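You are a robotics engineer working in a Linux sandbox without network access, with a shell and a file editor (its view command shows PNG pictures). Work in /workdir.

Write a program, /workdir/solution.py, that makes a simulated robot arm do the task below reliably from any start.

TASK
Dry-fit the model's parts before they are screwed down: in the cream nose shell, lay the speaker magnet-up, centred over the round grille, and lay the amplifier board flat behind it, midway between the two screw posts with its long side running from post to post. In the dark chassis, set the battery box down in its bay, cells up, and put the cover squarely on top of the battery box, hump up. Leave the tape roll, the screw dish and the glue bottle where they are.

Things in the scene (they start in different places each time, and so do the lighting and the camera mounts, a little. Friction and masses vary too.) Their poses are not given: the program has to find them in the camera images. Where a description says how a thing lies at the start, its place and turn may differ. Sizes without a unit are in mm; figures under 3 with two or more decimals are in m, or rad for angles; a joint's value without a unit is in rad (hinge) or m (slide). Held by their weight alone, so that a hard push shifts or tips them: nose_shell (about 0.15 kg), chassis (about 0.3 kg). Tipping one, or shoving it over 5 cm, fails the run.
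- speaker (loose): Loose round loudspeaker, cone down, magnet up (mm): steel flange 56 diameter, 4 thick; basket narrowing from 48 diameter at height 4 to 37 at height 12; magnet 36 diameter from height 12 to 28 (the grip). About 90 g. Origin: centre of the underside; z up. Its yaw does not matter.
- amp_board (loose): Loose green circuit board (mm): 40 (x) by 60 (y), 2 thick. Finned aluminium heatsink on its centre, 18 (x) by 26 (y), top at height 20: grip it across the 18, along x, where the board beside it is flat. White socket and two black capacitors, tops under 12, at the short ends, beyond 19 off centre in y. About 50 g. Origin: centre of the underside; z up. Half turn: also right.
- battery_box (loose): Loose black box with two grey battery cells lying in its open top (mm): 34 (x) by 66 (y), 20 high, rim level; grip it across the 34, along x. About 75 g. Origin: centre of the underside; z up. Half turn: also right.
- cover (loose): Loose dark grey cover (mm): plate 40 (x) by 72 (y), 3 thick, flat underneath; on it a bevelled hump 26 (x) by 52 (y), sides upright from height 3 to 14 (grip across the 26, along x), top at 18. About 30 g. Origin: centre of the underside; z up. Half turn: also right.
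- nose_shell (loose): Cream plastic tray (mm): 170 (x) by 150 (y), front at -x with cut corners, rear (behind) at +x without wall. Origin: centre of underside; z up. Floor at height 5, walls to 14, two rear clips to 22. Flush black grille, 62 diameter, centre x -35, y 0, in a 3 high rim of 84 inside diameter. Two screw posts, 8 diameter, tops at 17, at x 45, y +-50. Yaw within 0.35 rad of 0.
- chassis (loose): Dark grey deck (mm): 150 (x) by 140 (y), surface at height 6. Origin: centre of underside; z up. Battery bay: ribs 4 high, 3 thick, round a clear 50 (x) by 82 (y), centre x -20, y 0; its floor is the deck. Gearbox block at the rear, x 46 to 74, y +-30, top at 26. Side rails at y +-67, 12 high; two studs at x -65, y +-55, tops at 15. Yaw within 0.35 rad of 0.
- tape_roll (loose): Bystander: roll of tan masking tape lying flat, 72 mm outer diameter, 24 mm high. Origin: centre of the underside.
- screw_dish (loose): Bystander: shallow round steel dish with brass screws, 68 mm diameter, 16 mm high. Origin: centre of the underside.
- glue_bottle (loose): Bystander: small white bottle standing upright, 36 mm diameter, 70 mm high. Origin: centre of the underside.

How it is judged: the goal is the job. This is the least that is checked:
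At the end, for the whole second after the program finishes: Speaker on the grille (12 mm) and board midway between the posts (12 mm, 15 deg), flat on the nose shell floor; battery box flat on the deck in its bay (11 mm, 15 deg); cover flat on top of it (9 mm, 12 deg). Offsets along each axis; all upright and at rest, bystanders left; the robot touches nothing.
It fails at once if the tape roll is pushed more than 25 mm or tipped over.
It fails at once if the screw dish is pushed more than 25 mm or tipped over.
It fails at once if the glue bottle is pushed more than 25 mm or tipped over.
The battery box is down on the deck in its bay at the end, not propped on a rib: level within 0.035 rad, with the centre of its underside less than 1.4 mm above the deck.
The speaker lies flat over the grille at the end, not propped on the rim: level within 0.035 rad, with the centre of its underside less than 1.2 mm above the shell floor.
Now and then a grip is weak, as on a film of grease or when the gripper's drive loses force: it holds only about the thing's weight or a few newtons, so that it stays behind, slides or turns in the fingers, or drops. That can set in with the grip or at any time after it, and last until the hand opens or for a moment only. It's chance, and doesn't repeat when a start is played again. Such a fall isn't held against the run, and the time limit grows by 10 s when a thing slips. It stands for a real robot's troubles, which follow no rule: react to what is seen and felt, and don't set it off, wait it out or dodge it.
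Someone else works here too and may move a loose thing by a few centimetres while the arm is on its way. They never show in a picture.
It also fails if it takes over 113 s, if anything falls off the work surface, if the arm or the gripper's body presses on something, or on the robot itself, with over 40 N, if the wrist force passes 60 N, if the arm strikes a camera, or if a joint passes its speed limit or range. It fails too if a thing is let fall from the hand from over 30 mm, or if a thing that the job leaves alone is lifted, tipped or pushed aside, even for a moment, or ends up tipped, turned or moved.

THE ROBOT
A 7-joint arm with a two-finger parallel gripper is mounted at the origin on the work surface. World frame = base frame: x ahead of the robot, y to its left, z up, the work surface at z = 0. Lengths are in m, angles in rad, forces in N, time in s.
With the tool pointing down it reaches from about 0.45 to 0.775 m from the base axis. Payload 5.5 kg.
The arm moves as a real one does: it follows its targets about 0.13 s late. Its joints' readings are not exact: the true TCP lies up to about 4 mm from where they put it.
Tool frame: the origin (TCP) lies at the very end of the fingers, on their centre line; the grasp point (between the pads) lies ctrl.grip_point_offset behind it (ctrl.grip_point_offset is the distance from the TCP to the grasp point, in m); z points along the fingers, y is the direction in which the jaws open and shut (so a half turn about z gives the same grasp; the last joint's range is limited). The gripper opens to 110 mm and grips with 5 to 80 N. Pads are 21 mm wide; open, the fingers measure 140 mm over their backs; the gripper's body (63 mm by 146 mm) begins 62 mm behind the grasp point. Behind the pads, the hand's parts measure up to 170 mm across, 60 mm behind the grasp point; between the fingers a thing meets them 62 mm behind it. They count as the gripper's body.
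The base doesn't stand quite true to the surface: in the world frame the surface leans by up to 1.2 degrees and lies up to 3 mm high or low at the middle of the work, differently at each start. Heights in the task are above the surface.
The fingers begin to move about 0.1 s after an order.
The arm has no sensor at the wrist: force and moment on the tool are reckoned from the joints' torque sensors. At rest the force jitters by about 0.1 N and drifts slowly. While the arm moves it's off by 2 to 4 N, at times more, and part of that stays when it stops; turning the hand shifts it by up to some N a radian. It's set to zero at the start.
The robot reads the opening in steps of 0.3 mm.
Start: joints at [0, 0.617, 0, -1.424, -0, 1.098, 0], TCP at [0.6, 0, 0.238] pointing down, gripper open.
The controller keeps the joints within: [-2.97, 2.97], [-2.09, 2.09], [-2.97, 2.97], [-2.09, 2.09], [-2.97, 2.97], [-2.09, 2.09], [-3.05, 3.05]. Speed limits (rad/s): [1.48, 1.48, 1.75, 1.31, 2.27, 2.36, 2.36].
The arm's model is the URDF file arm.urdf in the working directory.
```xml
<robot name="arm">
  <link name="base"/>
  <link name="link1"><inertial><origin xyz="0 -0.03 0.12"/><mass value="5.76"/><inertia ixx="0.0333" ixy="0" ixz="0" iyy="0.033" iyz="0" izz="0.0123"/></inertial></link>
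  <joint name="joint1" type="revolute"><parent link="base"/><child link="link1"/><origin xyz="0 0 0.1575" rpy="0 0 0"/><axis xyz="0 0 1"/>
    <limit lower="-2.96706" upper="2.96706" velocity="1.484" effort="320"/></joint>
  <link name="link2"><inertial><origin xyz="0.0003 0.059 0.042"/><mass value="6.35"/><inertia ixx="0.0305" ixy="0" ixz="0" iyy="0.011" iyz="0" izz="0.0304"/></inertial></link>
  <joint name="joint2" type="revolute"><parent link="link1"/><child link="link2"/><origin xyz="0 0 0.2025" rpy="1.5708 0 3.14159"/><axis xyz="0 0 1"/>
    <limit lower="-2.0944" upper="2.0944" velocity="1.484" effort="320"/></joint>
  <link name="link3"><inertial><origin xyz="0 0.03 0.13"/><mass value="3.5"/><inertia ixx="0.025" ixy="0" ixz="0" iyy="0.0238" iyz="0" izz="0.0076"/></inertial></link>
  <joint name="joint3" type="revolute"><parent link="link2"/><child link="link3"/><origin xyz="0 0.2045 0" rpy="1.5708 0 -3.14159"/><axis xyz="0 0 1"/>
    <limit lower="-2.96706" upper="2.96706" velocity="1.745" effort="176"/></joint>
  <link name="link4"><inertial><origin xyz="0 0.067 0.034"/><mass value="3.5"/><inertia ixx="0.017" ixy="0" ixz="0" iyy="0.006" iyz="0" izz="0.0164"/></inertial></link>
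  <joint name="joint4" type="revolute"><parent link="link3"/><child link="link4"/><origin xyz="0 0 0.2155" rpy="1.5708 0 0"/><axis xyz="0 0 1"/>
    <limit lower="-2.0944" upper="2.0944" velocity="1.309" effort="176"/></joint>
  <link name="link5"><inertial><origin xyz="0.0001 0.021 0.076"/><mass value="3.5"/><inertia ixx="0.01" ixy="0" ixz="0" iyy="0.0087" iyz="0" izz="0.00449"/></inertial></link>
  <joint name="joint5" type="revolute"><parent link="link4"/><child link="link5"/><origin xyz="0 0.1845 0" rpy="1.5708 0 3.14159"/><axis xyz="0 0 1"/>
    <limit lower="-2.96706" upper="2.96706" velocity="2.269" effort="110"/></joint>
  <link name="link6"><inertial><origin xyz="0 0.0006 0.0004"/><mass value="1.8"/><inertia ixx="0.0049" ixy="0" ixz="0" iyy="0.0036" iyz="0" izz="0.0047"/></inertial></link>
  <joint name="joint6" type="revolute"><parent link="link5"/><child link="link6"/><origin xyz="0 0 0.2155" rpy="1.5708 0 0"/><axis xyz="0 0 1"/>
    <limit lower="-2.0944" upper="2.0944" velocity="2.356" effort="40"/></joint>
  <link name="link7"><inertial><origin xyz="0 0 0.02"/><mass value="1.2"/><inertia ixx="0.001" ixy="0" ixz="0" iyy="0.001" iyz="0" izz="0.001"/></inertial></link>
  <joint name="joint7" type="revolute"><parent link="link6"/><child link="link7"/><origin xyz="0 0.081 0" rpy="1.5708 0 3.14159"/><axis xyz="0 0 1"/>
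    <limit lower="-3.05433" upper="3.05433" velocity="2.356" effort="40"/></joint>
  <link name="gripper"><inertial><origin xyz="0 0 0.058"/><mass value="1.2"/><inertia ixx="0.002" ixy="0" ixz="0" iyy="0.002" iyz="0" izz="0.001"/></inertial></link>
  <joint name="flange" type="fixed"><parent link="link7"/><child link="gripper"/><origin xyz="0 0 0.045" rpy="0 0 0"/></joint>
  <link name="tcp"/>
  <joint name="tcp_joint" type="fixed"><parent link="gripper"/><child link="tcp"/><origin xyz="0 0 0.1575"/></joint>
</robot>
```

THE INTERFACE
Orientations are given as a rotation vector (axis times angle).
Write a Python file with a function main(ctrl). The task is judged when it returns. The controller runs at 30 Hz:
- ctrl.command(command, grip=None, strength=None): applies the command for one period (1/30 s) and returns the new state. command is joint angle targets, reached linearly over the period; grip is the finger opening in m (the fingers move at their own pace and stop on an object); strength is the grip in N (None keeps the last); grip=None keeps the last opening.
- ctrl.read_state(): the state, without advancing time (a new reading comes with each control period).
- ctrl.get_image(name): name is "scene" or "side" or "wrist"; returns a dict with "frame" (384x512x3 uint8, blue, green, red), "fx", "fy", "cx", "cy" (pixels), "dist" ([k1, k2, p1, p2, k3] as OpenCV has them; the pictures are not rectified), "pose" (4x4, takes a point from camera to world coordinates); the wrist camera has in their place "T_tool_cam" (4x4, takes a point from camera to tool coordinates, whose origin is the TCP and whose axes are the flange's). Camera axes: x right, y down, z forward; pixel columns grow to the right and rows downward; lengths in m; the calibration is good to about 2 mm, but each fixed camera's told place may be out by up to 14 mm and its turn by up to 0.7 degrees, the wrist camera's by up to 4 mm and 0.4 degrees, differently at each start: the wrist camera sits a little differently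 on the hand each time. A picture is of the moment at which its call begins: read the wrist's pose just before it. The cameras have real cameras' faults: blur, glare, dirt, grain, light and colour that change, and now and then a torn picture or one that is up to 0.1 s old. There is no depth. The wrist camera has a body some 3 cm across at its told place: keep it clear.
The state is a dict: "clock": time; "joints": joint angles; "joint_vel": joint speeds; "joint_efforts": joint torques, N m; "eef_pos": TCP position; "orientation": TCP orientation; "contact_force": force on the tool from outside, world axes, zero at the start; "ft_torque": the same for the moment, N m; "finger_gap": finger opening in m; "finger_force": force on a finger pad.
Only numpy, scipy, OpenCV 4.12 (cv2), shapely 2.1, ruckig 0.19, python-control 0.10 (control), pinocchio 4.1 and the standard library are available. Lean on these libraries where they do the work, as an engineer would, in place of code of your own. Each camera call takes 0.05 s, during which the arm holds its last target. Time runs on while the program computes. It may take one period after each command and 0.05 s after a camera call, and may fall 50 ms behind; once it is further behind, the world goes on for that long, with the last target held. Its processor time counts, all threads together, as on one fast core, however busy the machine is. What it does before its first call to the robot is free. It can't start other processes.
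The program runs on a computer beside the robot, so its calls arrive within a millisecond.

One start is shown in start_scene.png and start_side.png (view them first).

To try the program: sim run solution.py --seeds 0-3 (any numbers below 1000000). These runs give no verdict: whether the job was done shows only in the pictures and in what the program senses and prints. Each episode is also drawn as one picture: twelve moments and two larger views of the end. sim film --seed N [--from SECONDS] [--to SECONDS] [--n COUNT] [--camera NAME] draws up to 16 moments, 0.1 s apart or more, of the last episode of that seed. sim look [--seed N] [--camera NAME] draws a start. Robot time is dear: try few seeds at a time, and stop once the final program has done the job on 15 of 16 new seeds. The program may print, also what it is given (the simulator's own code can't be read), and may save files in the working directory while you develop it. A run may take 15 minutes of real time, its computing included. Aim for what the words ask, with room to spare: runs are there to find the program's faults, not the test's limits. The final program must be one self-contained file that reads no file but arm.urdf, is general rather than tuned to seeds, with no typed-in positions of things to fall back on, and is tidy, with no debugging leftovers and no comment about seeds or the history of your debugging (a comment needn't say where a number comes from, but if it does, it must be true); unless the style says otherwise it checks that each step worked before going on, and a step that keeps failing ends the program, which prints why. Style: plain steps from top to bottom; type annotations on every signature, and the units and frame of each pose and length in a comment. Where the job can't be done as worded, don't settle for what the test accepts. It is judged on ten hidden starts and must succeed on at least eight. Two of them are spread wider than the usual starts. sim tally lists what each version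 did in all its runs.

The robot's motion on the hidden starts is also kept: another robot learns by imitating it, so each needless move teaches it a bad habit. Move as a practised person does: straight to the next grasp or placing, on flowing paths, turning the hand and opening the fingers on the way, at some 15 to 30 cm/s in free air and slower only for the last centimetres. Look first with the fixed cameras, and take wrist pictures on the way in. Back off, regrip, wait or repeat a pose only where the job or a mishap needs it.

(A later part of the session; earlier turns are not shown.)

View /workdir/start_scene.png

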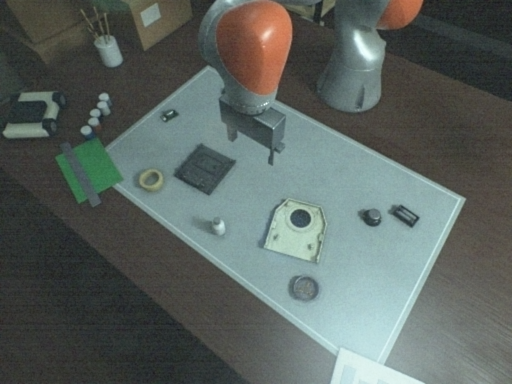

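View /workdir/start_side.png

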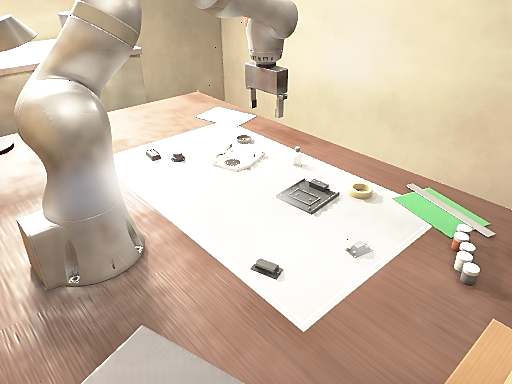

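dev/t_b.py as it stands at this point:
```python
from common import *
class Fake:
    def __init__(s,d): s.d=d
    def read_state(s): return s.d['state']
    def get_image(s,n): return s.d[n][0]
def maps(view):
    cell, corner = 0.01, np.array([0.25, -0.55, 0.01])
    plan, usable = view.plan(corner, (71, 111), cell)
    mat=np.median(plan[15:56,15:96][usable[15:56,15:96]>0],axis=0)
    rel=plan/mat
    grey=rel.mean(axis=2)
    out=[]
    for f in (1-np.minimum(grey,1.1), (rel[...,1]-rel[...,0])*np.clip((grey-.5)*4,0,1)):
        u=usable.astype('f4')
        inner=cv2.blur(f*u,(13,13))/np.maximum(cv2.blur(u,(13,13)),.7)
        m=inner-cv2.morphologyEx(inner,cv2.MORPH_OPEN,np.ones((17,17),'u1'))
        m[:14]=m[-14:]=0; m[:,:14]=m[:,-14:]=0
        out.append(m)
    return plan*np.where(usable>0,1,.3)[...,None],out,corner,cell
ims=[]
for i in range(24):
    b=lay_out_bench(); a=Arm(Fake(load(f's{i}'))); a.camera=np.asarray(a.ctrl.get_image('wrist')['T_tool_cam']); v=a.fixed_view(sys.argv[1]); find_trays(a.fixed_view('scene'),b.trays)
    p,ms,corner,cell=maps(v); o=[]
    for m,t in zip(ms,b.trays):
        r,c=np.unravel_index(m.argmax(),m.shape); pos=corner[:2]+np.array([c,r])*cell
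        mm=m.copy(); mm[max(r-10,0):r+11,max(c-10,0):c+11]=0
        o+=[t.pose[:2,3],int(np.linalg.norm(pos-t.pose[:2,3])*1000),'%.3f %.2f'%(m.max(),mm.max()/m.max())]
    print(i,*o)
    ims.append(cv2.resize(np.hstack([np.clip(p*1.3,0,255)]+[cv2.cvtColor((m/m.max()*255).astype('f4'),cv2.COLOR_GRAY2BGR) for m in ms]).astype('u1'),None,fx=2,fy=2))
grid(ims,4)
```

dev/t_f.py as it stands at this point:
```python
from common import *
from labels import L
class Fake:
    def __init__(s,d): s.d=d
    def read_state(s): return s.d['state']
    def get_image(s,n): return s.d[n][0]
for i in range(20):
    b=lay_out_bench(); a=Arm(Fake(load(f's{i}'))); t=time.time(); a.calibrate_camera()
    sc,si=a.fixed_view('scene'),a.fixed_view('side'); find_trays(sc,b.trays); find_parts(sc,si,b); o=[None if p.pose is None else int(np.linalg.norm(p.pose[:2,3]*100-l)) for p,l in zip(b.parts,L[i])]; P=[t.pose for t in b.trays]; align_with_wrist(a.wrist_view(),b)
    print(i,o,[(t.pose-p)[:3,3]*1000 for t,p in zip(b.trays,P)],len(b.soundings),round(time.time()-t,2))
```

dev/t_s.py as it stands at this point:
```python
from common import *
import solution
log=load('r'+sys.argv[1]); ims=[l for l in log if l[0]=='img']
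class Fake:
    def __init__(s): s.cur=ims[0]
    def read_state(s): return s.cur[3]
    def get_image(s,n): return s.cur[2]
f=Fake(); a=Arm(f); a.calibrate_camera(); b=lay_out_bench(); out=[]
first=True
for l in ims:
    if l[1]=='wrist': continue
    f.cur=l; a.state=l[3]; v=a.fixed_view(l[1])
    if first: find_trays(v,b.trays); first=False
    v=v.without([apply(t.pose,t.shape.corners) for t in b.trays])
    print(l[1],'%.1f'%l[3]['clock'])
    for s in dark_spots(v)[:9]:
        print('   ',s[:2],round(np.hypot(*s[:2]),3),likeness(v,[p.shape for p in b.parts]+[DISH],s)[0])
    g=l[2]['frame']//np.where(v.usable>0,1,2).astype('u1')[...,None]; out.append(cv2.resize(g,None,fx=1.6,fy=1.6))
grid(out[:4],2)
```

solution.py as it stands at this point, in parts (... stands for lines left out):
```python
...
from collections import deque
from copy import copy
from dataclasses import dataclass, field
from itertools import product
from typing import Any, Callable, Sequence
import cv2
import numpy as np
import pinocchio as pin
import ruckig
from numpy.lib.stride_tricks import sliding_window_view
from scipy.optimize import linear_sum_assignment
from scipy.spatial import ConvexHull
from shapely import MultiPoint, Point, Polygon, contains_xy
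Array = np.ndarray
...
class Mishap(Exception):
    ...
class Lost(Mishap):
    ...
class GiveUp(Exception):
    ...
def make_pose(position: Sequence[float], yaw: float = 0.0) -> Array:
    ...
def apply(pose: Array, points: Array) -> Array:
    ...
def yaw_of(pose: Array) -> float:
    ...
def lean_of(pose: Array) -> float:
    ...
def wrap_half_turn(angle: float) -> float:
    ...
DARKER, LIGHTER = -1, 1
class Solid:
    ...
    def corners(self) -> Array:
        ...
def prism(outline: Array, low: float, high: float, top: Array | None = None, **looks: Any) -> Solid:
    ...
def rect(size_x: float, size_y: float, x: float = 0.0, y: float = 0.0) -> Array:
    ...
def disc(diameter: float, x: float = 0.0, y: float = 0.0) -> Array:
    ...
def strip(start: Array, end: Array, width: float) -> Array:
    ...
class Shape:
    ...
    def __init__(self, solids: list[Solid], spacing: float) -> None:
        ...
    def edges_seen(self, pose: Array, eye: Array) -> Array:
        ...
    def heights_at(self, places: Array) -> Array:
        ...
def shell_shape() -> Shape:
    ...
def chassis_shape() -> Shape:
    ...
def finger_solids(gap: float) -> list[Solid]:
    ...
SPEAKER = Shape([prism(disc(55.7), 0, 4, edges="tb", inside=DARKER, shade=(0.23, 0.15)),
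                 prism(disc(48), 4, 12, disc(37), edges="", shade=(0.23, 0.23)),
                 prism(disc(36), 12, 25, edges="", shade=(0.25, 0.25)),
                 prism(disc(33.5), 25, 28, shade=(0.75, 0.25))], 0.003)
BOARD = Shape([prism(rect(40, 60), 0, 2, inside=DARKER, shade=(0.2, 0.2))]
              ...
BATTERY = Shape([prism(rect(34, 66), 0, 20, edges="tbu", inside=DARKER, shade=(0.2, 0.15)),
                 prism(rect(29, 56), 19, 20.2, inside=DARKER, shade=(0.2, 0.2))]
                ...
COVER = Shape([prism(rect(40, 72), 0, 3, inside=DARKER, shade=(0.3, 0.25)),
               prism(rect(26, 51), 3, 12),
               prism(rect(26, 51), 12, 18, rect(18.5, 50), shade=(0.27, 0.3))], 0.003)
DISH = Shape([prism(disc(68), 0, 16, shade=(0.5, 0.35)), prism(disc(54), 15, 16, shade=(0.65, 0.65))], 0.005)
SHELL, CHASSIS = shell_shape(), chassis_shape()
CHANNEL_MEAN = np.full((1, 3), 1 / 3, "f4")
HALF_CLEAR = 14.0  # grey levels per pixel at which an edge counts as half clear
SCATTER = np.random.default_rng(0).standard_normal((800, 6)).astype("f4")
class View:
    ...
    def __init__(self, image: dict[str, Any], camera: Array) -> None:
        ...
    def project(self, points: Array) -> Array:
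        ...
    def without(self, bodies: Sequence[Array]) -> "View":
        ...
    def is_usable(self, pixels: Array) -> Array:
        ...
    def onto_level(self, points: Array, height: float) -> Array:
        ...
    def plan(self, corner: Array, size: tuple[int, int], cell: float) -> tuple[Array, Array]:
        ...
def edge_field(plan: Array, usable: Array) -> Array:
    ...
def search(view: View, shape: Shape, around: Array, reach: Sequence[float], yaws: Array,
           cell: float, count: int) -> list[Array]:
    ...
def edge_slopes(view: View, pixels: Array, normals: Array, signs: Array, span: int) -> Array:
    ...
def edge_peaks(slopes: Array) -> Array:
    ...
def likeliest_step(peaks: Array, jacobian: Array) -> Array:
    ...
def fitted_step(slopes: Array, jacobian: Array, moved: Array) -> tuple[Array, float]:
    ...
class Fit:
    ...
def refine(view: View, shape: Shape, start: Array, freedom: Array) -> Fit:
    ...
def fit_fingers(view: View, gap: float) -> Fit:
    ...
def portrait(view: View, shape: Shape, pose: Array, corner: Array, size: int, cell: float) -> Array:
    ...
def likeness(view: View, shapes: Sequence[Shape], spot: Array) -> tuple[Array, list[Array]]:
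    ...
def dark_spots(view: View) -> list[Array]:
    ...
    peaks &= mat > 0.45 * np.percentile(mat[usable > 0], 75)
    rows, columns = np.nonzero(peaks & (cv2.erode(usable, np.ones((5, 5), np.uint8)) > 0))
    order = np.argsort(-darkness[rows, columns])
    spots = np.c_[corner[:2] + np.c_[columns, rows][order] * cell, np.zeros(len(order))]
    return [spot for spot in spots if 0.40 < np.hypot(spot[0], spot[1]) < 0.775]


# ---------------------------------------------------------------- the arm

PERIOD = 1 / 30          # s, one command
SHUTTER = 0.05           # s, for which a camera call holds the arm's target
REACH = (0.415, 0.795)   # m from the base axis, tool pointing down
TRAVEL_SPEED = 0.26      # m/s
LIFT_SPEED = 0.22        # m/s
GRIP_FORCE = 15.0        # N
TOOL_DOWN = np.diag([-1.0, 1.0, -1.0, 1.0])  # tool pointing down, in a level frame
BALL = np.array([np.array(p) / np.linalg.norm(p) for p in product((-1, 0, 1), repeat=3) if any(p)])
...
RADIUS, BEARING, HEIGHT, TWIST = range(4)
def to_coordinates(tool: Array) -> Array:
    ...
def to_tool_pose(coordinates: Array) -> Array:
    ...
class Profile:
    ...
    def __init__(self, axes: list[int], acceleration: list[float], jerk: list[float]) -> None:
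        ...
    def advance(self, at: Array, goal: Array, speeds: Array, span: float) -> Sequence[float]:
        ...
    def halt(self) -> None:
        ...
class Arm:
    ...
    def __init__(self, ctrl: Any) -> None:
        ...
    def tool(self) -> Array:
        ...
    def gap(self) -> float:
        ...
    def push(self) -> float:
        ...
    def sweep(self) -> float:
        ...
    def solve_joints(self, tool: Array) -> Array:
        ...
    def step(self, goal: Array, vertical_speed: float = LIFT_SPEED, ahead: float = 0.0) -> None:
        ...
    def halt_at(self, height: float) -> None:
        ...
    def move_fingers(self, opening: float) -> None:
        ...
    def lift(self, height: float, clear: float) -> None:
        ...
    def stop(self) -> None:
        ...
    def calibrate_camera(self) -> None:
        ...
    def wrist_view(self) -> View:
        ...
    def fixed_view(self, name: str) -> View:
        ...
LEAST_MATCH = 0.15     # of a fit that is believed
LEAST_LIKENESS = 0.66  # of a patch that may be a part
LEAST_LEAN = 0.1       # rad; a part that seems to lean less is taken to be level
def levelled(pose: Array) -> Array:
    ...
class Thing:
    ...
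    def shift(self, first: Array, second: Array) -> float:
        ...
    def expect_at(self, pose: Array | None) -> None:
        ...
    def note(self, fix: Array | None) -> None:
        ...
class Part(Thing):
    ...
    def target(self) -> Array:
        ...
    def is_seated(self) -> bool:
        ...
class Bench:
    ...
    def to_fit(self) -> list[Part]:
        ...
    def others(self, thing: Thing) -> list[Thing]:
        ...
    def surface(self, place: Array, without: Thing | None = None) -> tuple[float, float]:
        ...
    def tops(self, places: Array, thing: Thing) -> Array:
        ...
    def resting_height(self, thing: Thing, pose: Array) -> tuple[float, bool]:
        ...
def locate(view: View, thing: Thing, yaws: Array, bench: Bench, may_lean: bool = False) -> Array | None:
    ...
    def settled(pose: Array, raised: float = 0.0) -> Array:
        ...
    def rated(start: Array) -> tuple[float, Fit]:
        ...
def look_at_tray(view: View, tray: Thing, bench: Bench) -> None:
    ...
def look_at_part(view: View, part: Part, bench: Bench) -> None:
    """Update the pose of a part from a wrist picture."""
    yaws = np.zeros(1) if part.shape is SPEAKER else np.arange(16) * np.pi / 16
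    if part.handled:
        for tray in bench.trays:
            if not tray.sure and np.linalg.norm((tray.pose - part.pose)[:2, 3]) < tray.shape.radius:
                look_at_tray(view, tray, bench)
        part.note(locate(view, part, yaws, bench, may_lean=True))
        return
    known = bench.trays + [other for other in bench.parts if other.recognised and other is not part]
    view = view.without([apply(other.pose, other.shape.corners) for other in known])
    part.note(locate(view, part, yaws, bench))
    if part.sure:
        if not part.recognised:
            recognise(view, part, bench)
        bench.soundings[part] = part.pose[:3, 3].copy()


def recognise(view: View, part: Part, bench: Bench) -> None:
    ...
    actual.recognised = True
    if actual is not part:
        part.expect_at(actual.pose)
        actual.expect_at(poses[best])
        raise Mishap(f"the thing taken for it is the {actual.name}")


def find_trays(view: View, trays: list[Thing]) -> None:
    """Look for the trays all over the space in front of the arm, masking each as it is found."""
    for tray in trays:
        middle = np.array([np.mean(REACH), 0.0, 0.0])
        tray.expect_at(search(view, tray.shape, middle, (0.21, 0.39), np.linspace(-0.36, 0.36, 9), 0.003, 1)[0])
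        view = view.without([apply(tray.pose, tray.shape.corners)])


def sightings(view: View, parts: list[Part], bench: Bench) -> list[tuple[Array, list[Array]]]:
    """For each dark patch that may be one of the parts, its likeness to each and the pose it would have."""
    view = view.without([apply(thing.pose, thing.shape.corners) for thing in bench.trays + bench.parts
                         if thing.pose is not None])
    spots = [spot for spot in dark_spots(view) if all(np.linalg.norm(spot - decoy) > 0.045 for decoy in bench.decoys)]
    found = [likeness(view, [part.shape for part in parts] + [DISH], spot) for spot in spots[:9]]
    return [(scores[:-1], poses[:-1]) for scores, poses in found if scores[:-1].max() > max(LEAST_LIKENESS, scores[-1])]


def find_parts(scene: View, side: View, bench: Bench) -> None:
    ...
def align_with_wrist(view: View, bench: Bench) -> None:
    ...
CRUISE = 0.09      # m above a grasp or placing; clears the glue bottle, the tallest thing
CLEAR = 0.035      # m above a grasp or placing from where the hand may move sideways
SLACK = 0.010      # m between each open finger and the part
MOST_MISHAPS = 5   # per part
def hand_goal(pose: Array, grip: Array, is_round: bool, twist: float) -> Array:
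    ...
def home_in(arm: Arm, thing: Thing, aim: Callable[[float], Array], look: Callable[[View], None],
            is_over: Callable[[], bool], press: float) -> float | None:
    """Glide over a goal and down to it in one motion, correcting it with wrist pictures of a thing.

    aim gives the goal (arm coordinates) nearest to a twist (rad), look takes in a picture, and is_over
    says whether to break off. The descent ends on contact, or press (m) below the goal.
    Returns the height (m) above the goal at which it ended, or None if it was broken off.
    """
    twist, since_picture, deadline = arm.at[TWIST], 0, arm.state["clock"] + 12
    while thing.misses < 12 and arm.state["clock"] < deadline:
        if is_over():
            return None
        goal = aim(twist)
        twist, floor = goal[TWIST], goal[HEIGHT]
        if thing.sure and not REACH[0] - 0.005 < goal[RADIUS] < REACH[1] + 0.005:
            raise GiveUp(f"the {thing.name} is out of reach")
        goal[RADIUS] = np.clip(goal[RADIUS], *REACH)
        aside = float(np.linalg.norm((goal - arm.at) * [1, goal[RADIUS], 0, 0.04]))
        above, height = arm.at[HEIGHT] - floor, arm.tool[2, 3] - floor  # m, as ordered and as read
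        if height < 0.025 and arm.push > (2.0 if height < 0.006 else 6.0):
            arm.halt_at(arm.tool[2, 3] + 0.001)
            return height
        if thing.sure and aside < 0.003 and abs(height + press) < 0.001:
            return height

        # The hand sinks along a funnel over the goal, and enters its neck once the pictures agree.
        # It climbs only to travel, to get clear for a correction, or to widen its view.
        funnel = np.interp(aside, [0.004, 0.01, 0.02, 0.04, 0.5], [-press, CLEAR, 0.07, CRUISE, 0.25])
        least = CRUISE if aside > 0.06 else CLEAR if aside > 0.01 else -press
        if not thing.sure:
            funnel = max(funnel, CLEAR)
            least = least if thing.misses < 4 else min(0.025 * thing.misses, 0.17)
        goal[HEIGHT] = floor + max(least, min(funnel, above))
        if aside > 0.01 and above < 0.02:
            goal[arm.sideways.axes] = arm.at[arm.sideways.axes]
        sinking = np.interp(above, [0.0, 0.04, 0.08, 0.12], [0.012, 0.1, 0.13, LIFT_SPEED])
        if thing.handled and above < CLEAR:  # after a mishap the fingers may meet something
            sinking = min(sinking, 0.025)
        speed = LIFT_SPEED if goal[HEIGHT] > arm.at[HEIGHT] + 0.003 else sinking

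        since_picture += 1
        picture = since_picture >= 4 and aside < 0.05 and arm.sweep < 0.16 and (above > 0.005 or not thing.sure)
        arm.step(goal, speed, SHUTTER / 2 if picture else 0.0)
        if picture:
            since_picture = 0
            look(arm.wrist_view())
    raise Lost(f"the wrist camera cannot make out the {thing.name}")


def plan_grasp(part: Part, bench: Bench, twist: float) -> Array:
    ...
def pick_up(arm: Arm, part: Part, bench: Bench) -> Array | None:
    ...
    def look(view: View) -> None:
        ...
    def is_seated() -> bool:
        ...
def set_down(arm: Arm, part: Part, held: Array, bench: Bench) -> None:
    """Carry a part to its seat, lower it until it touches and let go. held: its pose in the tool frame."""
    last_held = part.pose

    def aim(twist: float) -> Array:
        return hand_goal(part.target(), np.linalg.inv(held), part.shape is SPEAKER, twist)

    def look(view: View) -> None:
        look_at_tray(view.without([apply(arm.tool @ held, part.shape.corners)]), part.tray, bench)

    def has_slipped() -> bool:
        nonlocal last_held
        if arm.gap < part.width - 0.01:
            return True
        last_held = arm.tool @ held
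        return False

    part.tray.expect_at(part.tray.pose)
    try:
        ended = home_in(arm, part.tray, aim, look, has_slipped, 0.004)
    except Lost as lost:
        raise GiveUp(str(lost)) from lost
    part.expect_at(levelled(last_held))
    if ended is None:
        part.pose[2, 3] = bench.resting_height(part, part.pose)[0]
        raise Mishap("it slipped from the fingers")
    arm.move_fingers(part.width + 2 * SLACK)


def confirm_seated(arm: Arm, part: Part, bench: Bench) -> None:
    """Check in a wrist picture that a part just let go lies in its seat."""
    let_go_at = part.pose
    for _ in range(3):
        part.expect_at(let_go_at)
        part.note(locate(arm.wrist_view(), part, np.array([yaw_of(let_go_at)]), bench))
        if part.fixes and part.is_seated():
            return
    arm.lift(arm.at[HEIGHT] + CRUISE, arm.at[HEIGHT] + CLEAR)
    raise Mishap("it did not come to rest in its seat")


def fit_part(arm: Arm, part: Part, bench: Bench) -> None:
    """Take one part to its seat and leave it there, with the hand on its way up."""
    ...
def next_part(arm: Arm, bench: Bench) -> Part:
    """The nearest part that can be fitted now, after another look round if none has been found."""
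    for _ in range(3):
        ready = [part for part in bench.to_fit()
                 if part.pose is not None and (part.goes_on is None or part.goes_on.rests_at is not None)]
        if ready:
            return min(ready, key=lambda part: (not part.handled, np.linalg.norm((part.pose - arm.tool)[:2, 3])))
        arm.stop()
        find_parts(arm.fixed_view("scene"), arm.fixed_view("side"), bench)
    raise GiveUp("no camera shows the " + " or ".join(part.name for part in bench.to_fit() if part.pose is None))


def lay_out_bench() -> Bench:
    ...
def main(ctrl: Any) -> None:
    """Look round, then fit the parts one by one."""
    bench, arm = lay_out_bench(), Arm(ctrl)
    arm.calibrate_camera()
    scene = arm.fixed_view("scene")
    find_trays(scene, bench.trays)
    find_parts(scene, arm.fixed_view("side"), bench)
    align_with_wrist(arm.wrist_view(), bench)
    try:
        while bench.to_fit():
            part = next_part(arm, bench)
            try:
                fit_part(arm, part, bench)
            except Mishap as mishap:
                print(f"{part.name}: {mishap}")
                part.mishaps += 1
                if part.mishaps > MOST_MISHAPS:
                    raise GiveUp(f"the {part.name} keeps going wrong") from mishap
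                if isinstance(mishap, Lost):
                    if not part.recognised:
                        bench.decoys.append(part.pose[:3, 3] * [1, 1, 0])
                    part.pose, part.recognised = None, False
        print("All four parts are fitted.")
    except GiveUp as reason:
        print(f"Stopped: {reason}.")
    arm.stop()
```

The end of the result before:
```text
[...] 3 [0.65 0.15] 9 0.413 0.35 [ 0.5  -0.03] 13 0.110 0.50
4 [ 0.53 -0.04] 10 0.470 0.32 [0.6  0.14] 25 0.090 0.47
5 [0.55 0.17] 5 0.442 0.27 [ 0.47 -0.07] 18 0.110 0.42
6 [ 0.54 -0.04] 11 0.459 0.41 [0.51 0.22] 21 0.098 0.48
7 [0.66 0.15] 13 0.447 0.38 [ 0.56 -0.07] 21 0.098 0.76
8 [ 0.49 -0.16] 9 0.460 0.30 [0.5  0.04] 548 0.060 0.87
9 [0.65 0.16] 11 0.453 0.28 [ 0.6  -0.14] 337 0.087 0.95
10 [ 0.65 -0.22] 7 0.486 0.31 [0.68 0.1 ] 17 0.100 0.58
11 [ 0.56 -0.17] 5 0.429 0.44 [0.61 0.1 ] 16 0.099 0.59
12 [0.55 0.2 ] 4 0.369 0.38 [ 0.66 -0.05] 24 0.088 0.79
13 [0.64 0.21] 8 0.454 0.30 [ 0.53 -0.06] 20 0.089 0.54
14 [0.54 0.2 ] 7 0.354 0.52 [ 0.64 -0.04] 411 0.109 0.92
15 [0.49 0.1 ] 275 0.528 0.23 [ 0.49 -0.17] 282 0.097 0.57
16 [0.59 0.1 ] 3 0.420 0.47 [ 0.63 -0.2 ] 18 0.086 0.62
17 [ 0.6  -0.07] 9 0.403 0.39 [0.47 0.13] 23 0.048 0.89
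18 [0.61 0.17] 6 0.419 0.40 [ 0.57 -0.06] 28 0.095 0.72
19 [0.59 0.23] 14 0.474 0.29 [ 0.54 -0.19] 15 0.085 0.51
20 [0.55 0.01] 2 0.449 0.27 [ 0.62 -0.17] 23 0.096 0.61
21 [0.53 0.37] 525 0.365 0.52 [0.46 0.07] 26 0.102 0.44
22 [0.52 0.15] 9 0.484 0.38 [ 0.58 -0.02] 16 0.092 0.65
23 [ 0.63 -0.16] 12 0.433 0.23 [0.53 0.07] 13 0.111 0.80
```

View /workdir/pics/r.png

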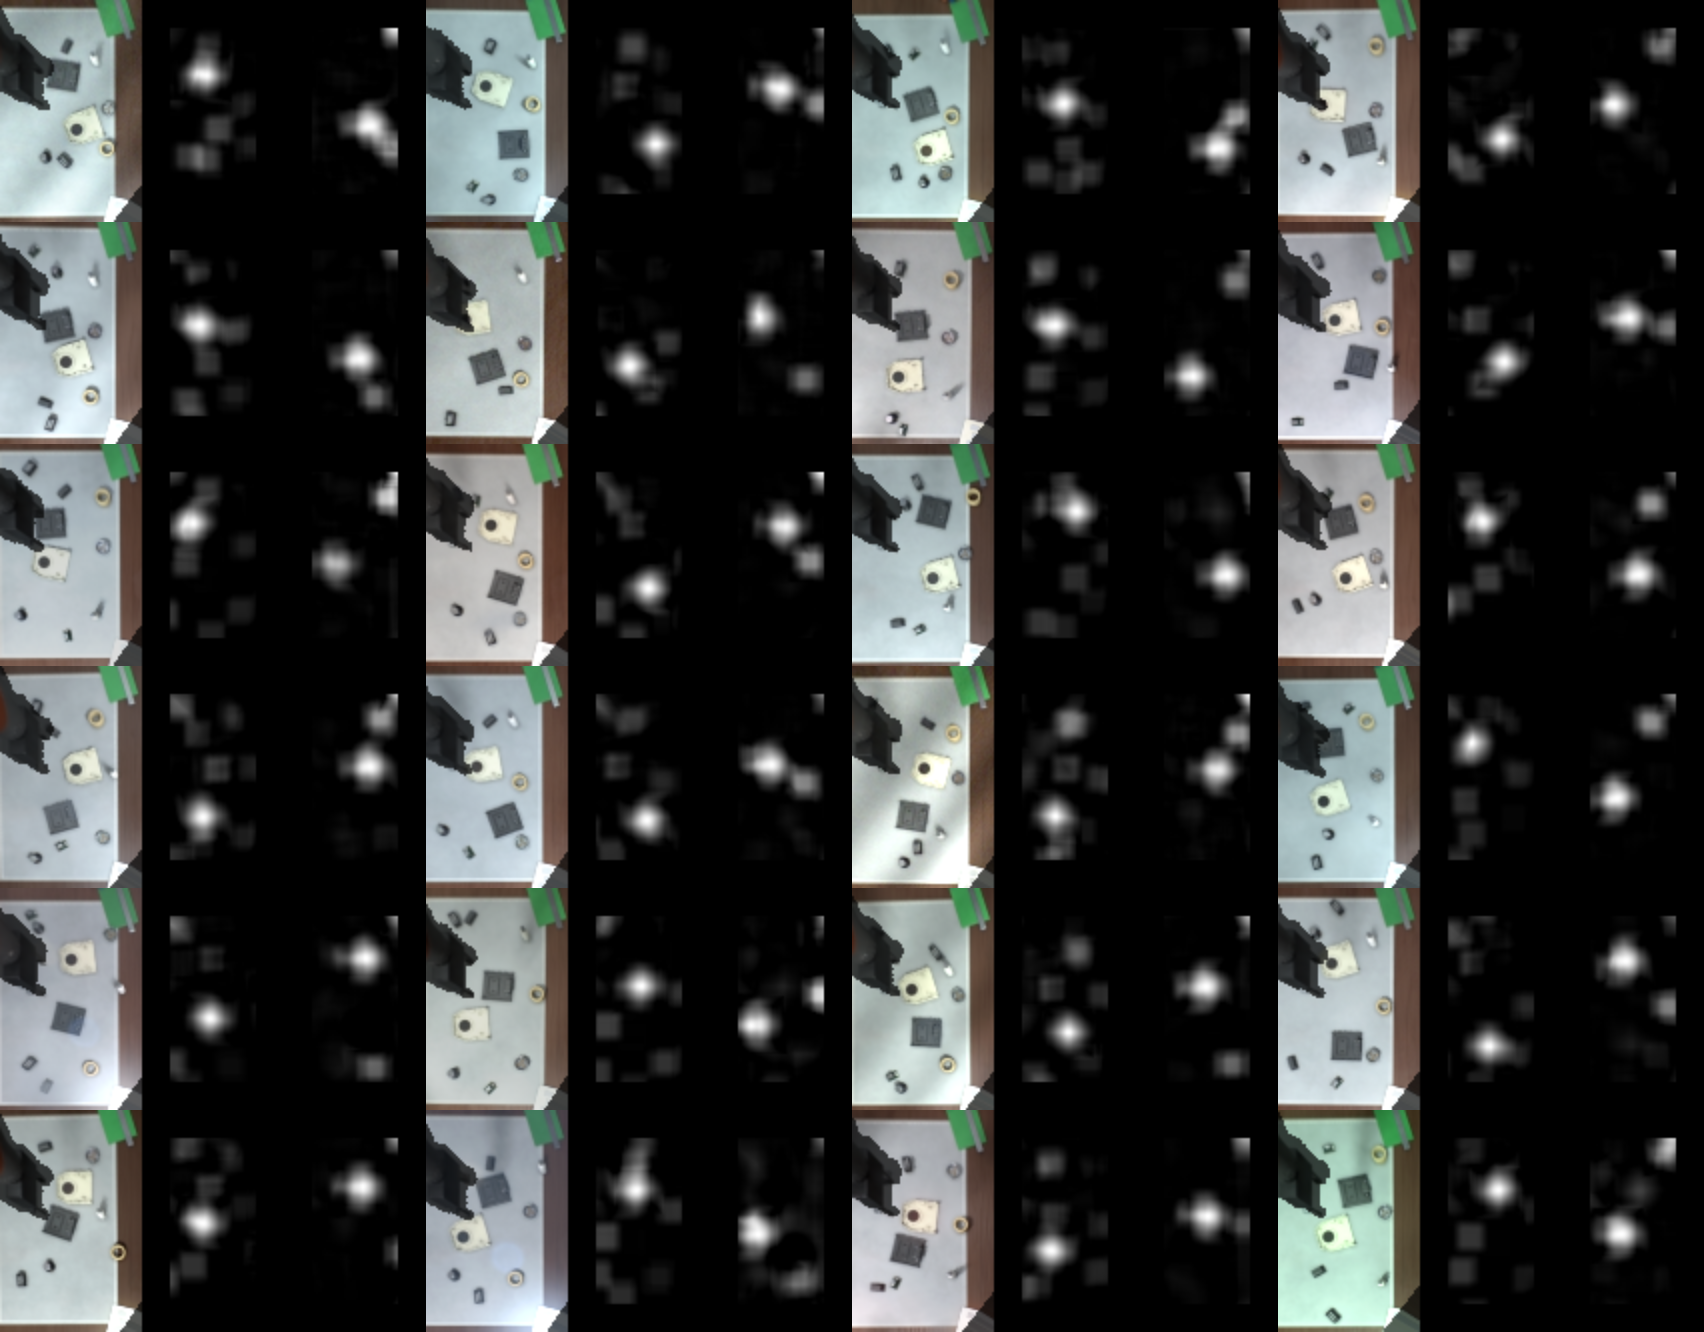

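```bash
cd /workdir && export OMP_NUM_THREADS=1 OPENBLAS_NUM_THREADS=1; sed -i 's/(rel\[...,1\]-rel\[...,0\])\*np.clip((grey-.5)\*4,0,1)/np.clip(np.minimum(rel[...,1],rel[...,2])-rel[...,0],-0.02,0.07)*np.clip((grey-.6)*4,0,1)/' dev/t_b.py; python3 dev/t_b.py scene; python3 dev/t_b.py side
```

```text
0 [ 0.56 -0.18] 10 0.418 0.44 [0.66 0.08] 31 0.046 0.47
1 [0.68 0.17] 5 0.468 0.28 [ 0.57 -0.12] 25 0.048 0.52
2 [ 0.59 -0.04] 10 0.415 0.32 [0.65 0.19] 30 0.040 0.58
3 [0.65 0.15] 9 0.413 0.35 [ 0.5  -0.03] 16 0.058 0.37
4 [ 0.53 -0.04] 10 0.470 0.32 [0.6  0.14] 35 0.046 0.41
5 [0.55 0.17] 5 0.442 0.27 [ 0.47 -0.07] 18 0.058 0.37
6 [ 0.54 -0.04] 11 0.459 0.41 [0.51 0.22] 31 0.051 0.44
7 [0.66 0.15] 13 0.447 0.38 [ 0.56 -0.07] 30 0.054 0.62
8 [ 0.49 -0.16] 9 0.460 0.30 [0.5  0.04] 20 0.040 0.63
9 [0.65 0.16] 11 0.453 0.28 [ 0.6  -0.14] 28 0.046 0.50
10 [ 0.65 -0.22] 7 0.486 0.31 [0.68 0.1 ] 17 0.056 0.38
11 [ 0.56 -0.17] 5 0.429 0.44 [0.61 0.1 ] 26 0.056 0.58
12 [0.55 0.2 ] 4 0.369 0.38 [ 0.66 -0.05] 24 0.049 0.52
13 [0.64 0.21] 8 0.454 0.30 [ 0.53 -0.06] 30 0.051 0.50
14 [0.54 0.2 ] 7 0.354 0.52 [ 0.64 -0.04] 32 0.052 0.60
15 [0.49 0.1 ] 275 0.528 0.23 [ 0.49 -0.17] 284 0.055 0.55
16 [0.59 0.1 ] 3 0.420 0.47 [ 0.63 -0.2 ] 31 0.048 0.52
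17 [ 0.6  -0.07] 9 0.403 0.39 [0.47 0.13] 23 0.046 0.43
18 [0.61 0.17] 6 0.419 0.40 [ 0.57 -0.06] 28 0.044 0.53
19 [0.59 0.23] 14 0.474 0.29 [ 0.54 -0.19] 25 0.048 0.46
20 [0.55 0.01] 2 0.449 0.27 [ 0.62 -0.17] 25 0.049 0.43
21 [0.53 0.37] 525 0.365 0.52 [0.46 0.07] 26 0.037 0.63
22 [0.52 0.15] 9 0.484 0.38 [ 0.58 -0.02] 26 0.043 0.44
23 [ 0.63 -0.16] 12 0.433 0.23 [0.53 0.07] 23 0.059 0.44
0 [ 0.56 -0.18] 7 0.428 0.43 [0.66 0.08] 99 0.027 0.55
1 [0.68 0.17] 55 0.420 0.40 [ 0.57 -0.12] 41 0.051 0.29
2 [ 0.59 -0.04] 10 0.411 0.41 [0.65 0.19] 197 0.025 0.79
3 [0.65 0.15] 39 0.381 0.53 [ 0.5  -0.03] 21 0.058 0.30
4 [ 0.53 -0.04] 11 0.411 0.46 [0.6  0.14] 25 0.042 0.61
5 [0.55 0.17] 158 0.175 0.98 [ 0.47 -0.07] 419 0.018 0.91
6 [ 0.54 -0.04] 14 0.418 0.50 [0.51 0.22] 47 0.047 0.54
7 [0.66 0.15] 24 0.364 0.47 [ 0.56 -0.07] 235 0.024 0.53
8 [ 0.49 -0.16] 25 0.377 0.35 [0.5  0.04] 431 0.022 0.59
9 [0.65 0.16] 33 0.171 0.94 [ 0.6  -0.14] 6 0.037 0.45
10 [ 0.65 -0.22] 3 0.411 0.45 [0.68 0.1 ] 17 0.050 0.31
11 [ 0.56 -0.17] 13 0.290 0.59 [0.61 0.1 ] 345 0.024 0.47
12 [0.55 0.2 ] 34 0.329 0.58 [ 0.66 -0.05] 224 0.015 0.78
13 [0.64 0.21] 43 0.212 0.63 [ 0.53 -0.06] 10 0.052 0.33
14 [0.54 0.2 ] 45 0.205 0.97 [ 0.64 -0.04] 16 0.054 0.27
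15 [0.49 0.1 ] 325 0.263 0.59 [ 0.49 -0.17] 227 0.020 0.71
16 [0.59 0.1 ] 31 0.287 0.71 [ 0.63 -0.2 ] 547 0.017 0.91
17 [ 0.6  -0.07] 22 0.441 0.40 [0.47 0.13] 22 0.057 0.39
18 [0.61 0.17] 16 0.226 0.75 [ 0.57 -0.06] 448 0.015 0.85
19 [0.59 0.23] 23 0.384 0.53 [ 0.54 -0.19] 35 0.037 0.53
20 [0.55 0.01] 2 0.448 0.35 [ 0.62 -0.17] 24 0.054 0.29
21 [0.53 0.37] 542 0.389 0.46 [0.46 0.07] 13 0.054 0.51
22 [0.52 0.15] 21 0.415 0.53 [ 0.58 -0.02] 21 0.026 0.86
23 [ 0.63 -0.16] 9 0.382 0.29 [0.53 0.07] 457 0.023 0.59
```

```bash
cd /workdir && export OMP_NUM_THREADS=1 OPENBLAS_NUM_THREADS=1; python3 - <<'E'
exec(open('dev/ed.py').read())
rep('''# ---------------------------------------------------------------- the arm
''','''def tray_spot(view: View, is_dark: bool) -> Array:
    """Centre (m, world) of the most tray-sized dark, or else cream, patch in front of the arm."""
    cell, corner, margin = 0.01, np.array([0.25, -0.55, 0.01]), 14
    plan, usable = view.plan(corner, (71, 111), cell)
    middle = np.s_[margin:-margin, margin:-margin]
    blue, green, red = cv2.split(plan / np.median(plan[middle][usable[middle] > 0], axis=0))
    grey = (blue + green + red) / 3
    cream = np.clip(np.minimum(green, red) - blue, -0.02, 0.07) * np.clip(4 * (grey - 0.6), 0, 1)
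    tone = 1 - np.minimum(grey, 1.1) if is_dark else cream
    mean = cv2.blur(tone * usable, (13, 13)) / np.maximum(cv2.blur(usable.astype("f4"), (13, 13)), 0.7)
    prominence = cv2.morphologyEx(mean, cv2.MORPH_TOPHAT, np.ones((17, 17), np.uint8))[middle]
    row, column = np.unravel_index(prominence.argmax(), prominence.shape)
    return np.r_[corner[:2] + (np.array([column, row]) + margin) * cell, 0.0]


# ---------------------------------------------------------------- the arm
''')
between('def find_trays(','def sightings(','''def find_tray(view: View, tray: Thing) -> None:
    """Find a tray in a picture from a fixed camera, first by its colour and then by its edges."""
    spot = tray_spot(view, is_dark=tray.shape is CHASSIS)
    tray.expect_at(search(view, tray.shape, spot, (0.055, 0.045), np.linspace(-0.36, 0.36, 9), 0.003, 1)[0])


''')
rep('''    find_trays(scene, bench.trays)
''','''    for tray in bench.trays:
        find_tray(scene, tray)
''')
between('''    try:
        ended = home_in(arm, part.tray''','''    part.expect_at(levelled(last_held))''','''    for _ in range(3):
        try:
            ended = home_in(arm, part.tray, aim, look, has_slipped, 0.004)
            break
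        except Lost as lost:
            print(f"{part.name}: {lost}")
            bench.soundings.pop(part.tray, None)
            find_tray(arm.fixed_view("scene").without([apply(part.tray.pose, part.tray.shape.corners)]), part.tray)
    else:
        raise GiveUp(f"no camera shows the {part.tray.name}")
''')
rep('''            funnel = max(funnel, CLEAR)
''','''            funnel = max(funnel, CLEAR if thing.fixes else 0.07)
''')
save()
E
sed -i 's/find_trays(sc,b.trays)/[find_tray(sc,x) for x in b.trays]/; s/range(20)/range(24)/; s/zip(b.parts,L\[i\])/zip(b.parts,L[i] if i<20 else [0]*4)/; s/for t,p in zip(b.trays,P)\]/for t,p in zip(b.trays,P)],[int(np.degrees(yaw_of(t.pose)-yaw_of(p))) for t,p in zip(b.trays,P)]/' dev/t_f.py;  sed -i 's/find_trays(v,b.trays)/[find_tray(v,x) for x in b.trays]/' dev/t_s.py; python3 dev/t_f.py
```

```text
0 [0, 1, 1, 0] [array([13.16,  4.46,  5.45]), array([15.67,  2.55,  1.09])] [-1, 0] 2 0.34
1 [1, 0, 1, 3] [array([-8.2 , -7.19,  2.97]), array([-8.2 , -7.19,  2.97])] [0, 2] 1 0.3
2 [1, 1, 1, 2] [array([  3.09, -20.11,   1.86]), array([  2.95, -15.81,   1.5 ])] [-2, 0] 2 0.31
3 [1, 1, 1, 0] [array([-2.06, -2.71,  1.12]), array([-6.96, -3.05, -2.39])] [-3, 3] 2 0.39
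4 [1, 1, 0, 0] [array([12.46,  6.59,  7.3 ]), array([14.25,  2.35,  4.52])] [-2, -1] 2 0.44
5 [4, 3, 1, 1] [array([2.76, 7.98, 4.02]), array([-1.33,  4.83, -0.17])] [-2, 1] 2 0.39
6 [1, 1, 0, 0] [array([-5.74,  0.49,  6.34]), array([-5.74,  0.49,  6.34])] [-1, 0] 1 0.29
7 [0, 0, 1, 1] [array([10.8 ,  1.05,  7.01]), array([15.12, -8.41,  2.42])] [2, 0] 2 0.32
8 [1, 1, 1, 1] [array([-13.57,  -1.34,   3.83]), array([-14.16,   3.35,   2.53])] [0, 1] 2 0.36
9 [1, 1, 1, 2] [array([ 6.16, -2.83,  0.08]), array([  9.24, -12.5 ,   2.82])] [1, 0] 2 0.41
10 [0, 1, 1, 1] [array([ -0.86, -12.59,   4.34]), array([ -0.86, -12.59,   4.34])] [0, 1] 1 0.28
11 [1, 0, None, 0] [array([6.39, 7.26, 3.15]), array([ 8.59,  5.85, -1.07])] [0, 1] 2 0.31
12 [1, 1, 0, 1] [array([-8.67, -1.97, -0.46]), array([-2.13, -3.21,  4.99])] [0, 2] 2 0.35
13 [1, 0, 1, 0] [array([ 8.65, -7.94,  2.5 ]), array([ 8.65, -7.94,  2.5 ])] [0, 0] 1 0.32
14 [1, 3, 0, 1] [array([  1.53, -12.11,   1.19]), array([  2.75, -15.91,   3.42])] [-1, -1] 2 0.31
15 [1, 0, 0, 1] [array([ -7.28, -19.81,   0.69]), array([ 0.67, -9.65,  1.62])] [3, -2] 2 0.37
16 [1, 1, 0, 1] [array([ -9.56, -15.79,   5.06]), array([ -7.43, -24.88,   1.33])] [-1, 0] 2 0.36
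17 [1, 0, 2, 1] [array([-7.09, -3.34,  3.66]), array([-8.57, -3.79, -0.15])] [0, 0] 2 0.35
18 [0, 1, 1, 1] [array([-4.1 , -8.49,  5.66]), array([ -4.03, -13.27,   3.32])] [-1, -1] 2 0.31
19 [1, 1, 2, 0] [array([  8.05, -10.64,  -0.35]), array([  8.05, -10.64,  -0.35])] [0, -2] 1 0.29
20 [53, 46, 45, 60] [array([1.54, 8.09, 4.54]), array([2.67, 8.51, 5.42])] [3, 0] 2 0.38
21 [47, 48, 63, 63] [array([6.08, 6.45, 6.93]), array([ 6.29, -2.73,  4.74])] [0, -1] 2 0.34
22 [46, 55, 59, 50] [array([14.72, -9.79,  1.1 ]), array([ 16.21, -11.57,   1.31])] [-1, 1] 2 0.35
23 [44, 61, 70, 51] [array([ 9.36, -7.21,  3.  ]), array([  7.57, -11.26,   4.09])] [0, 0] 2 0.36
```

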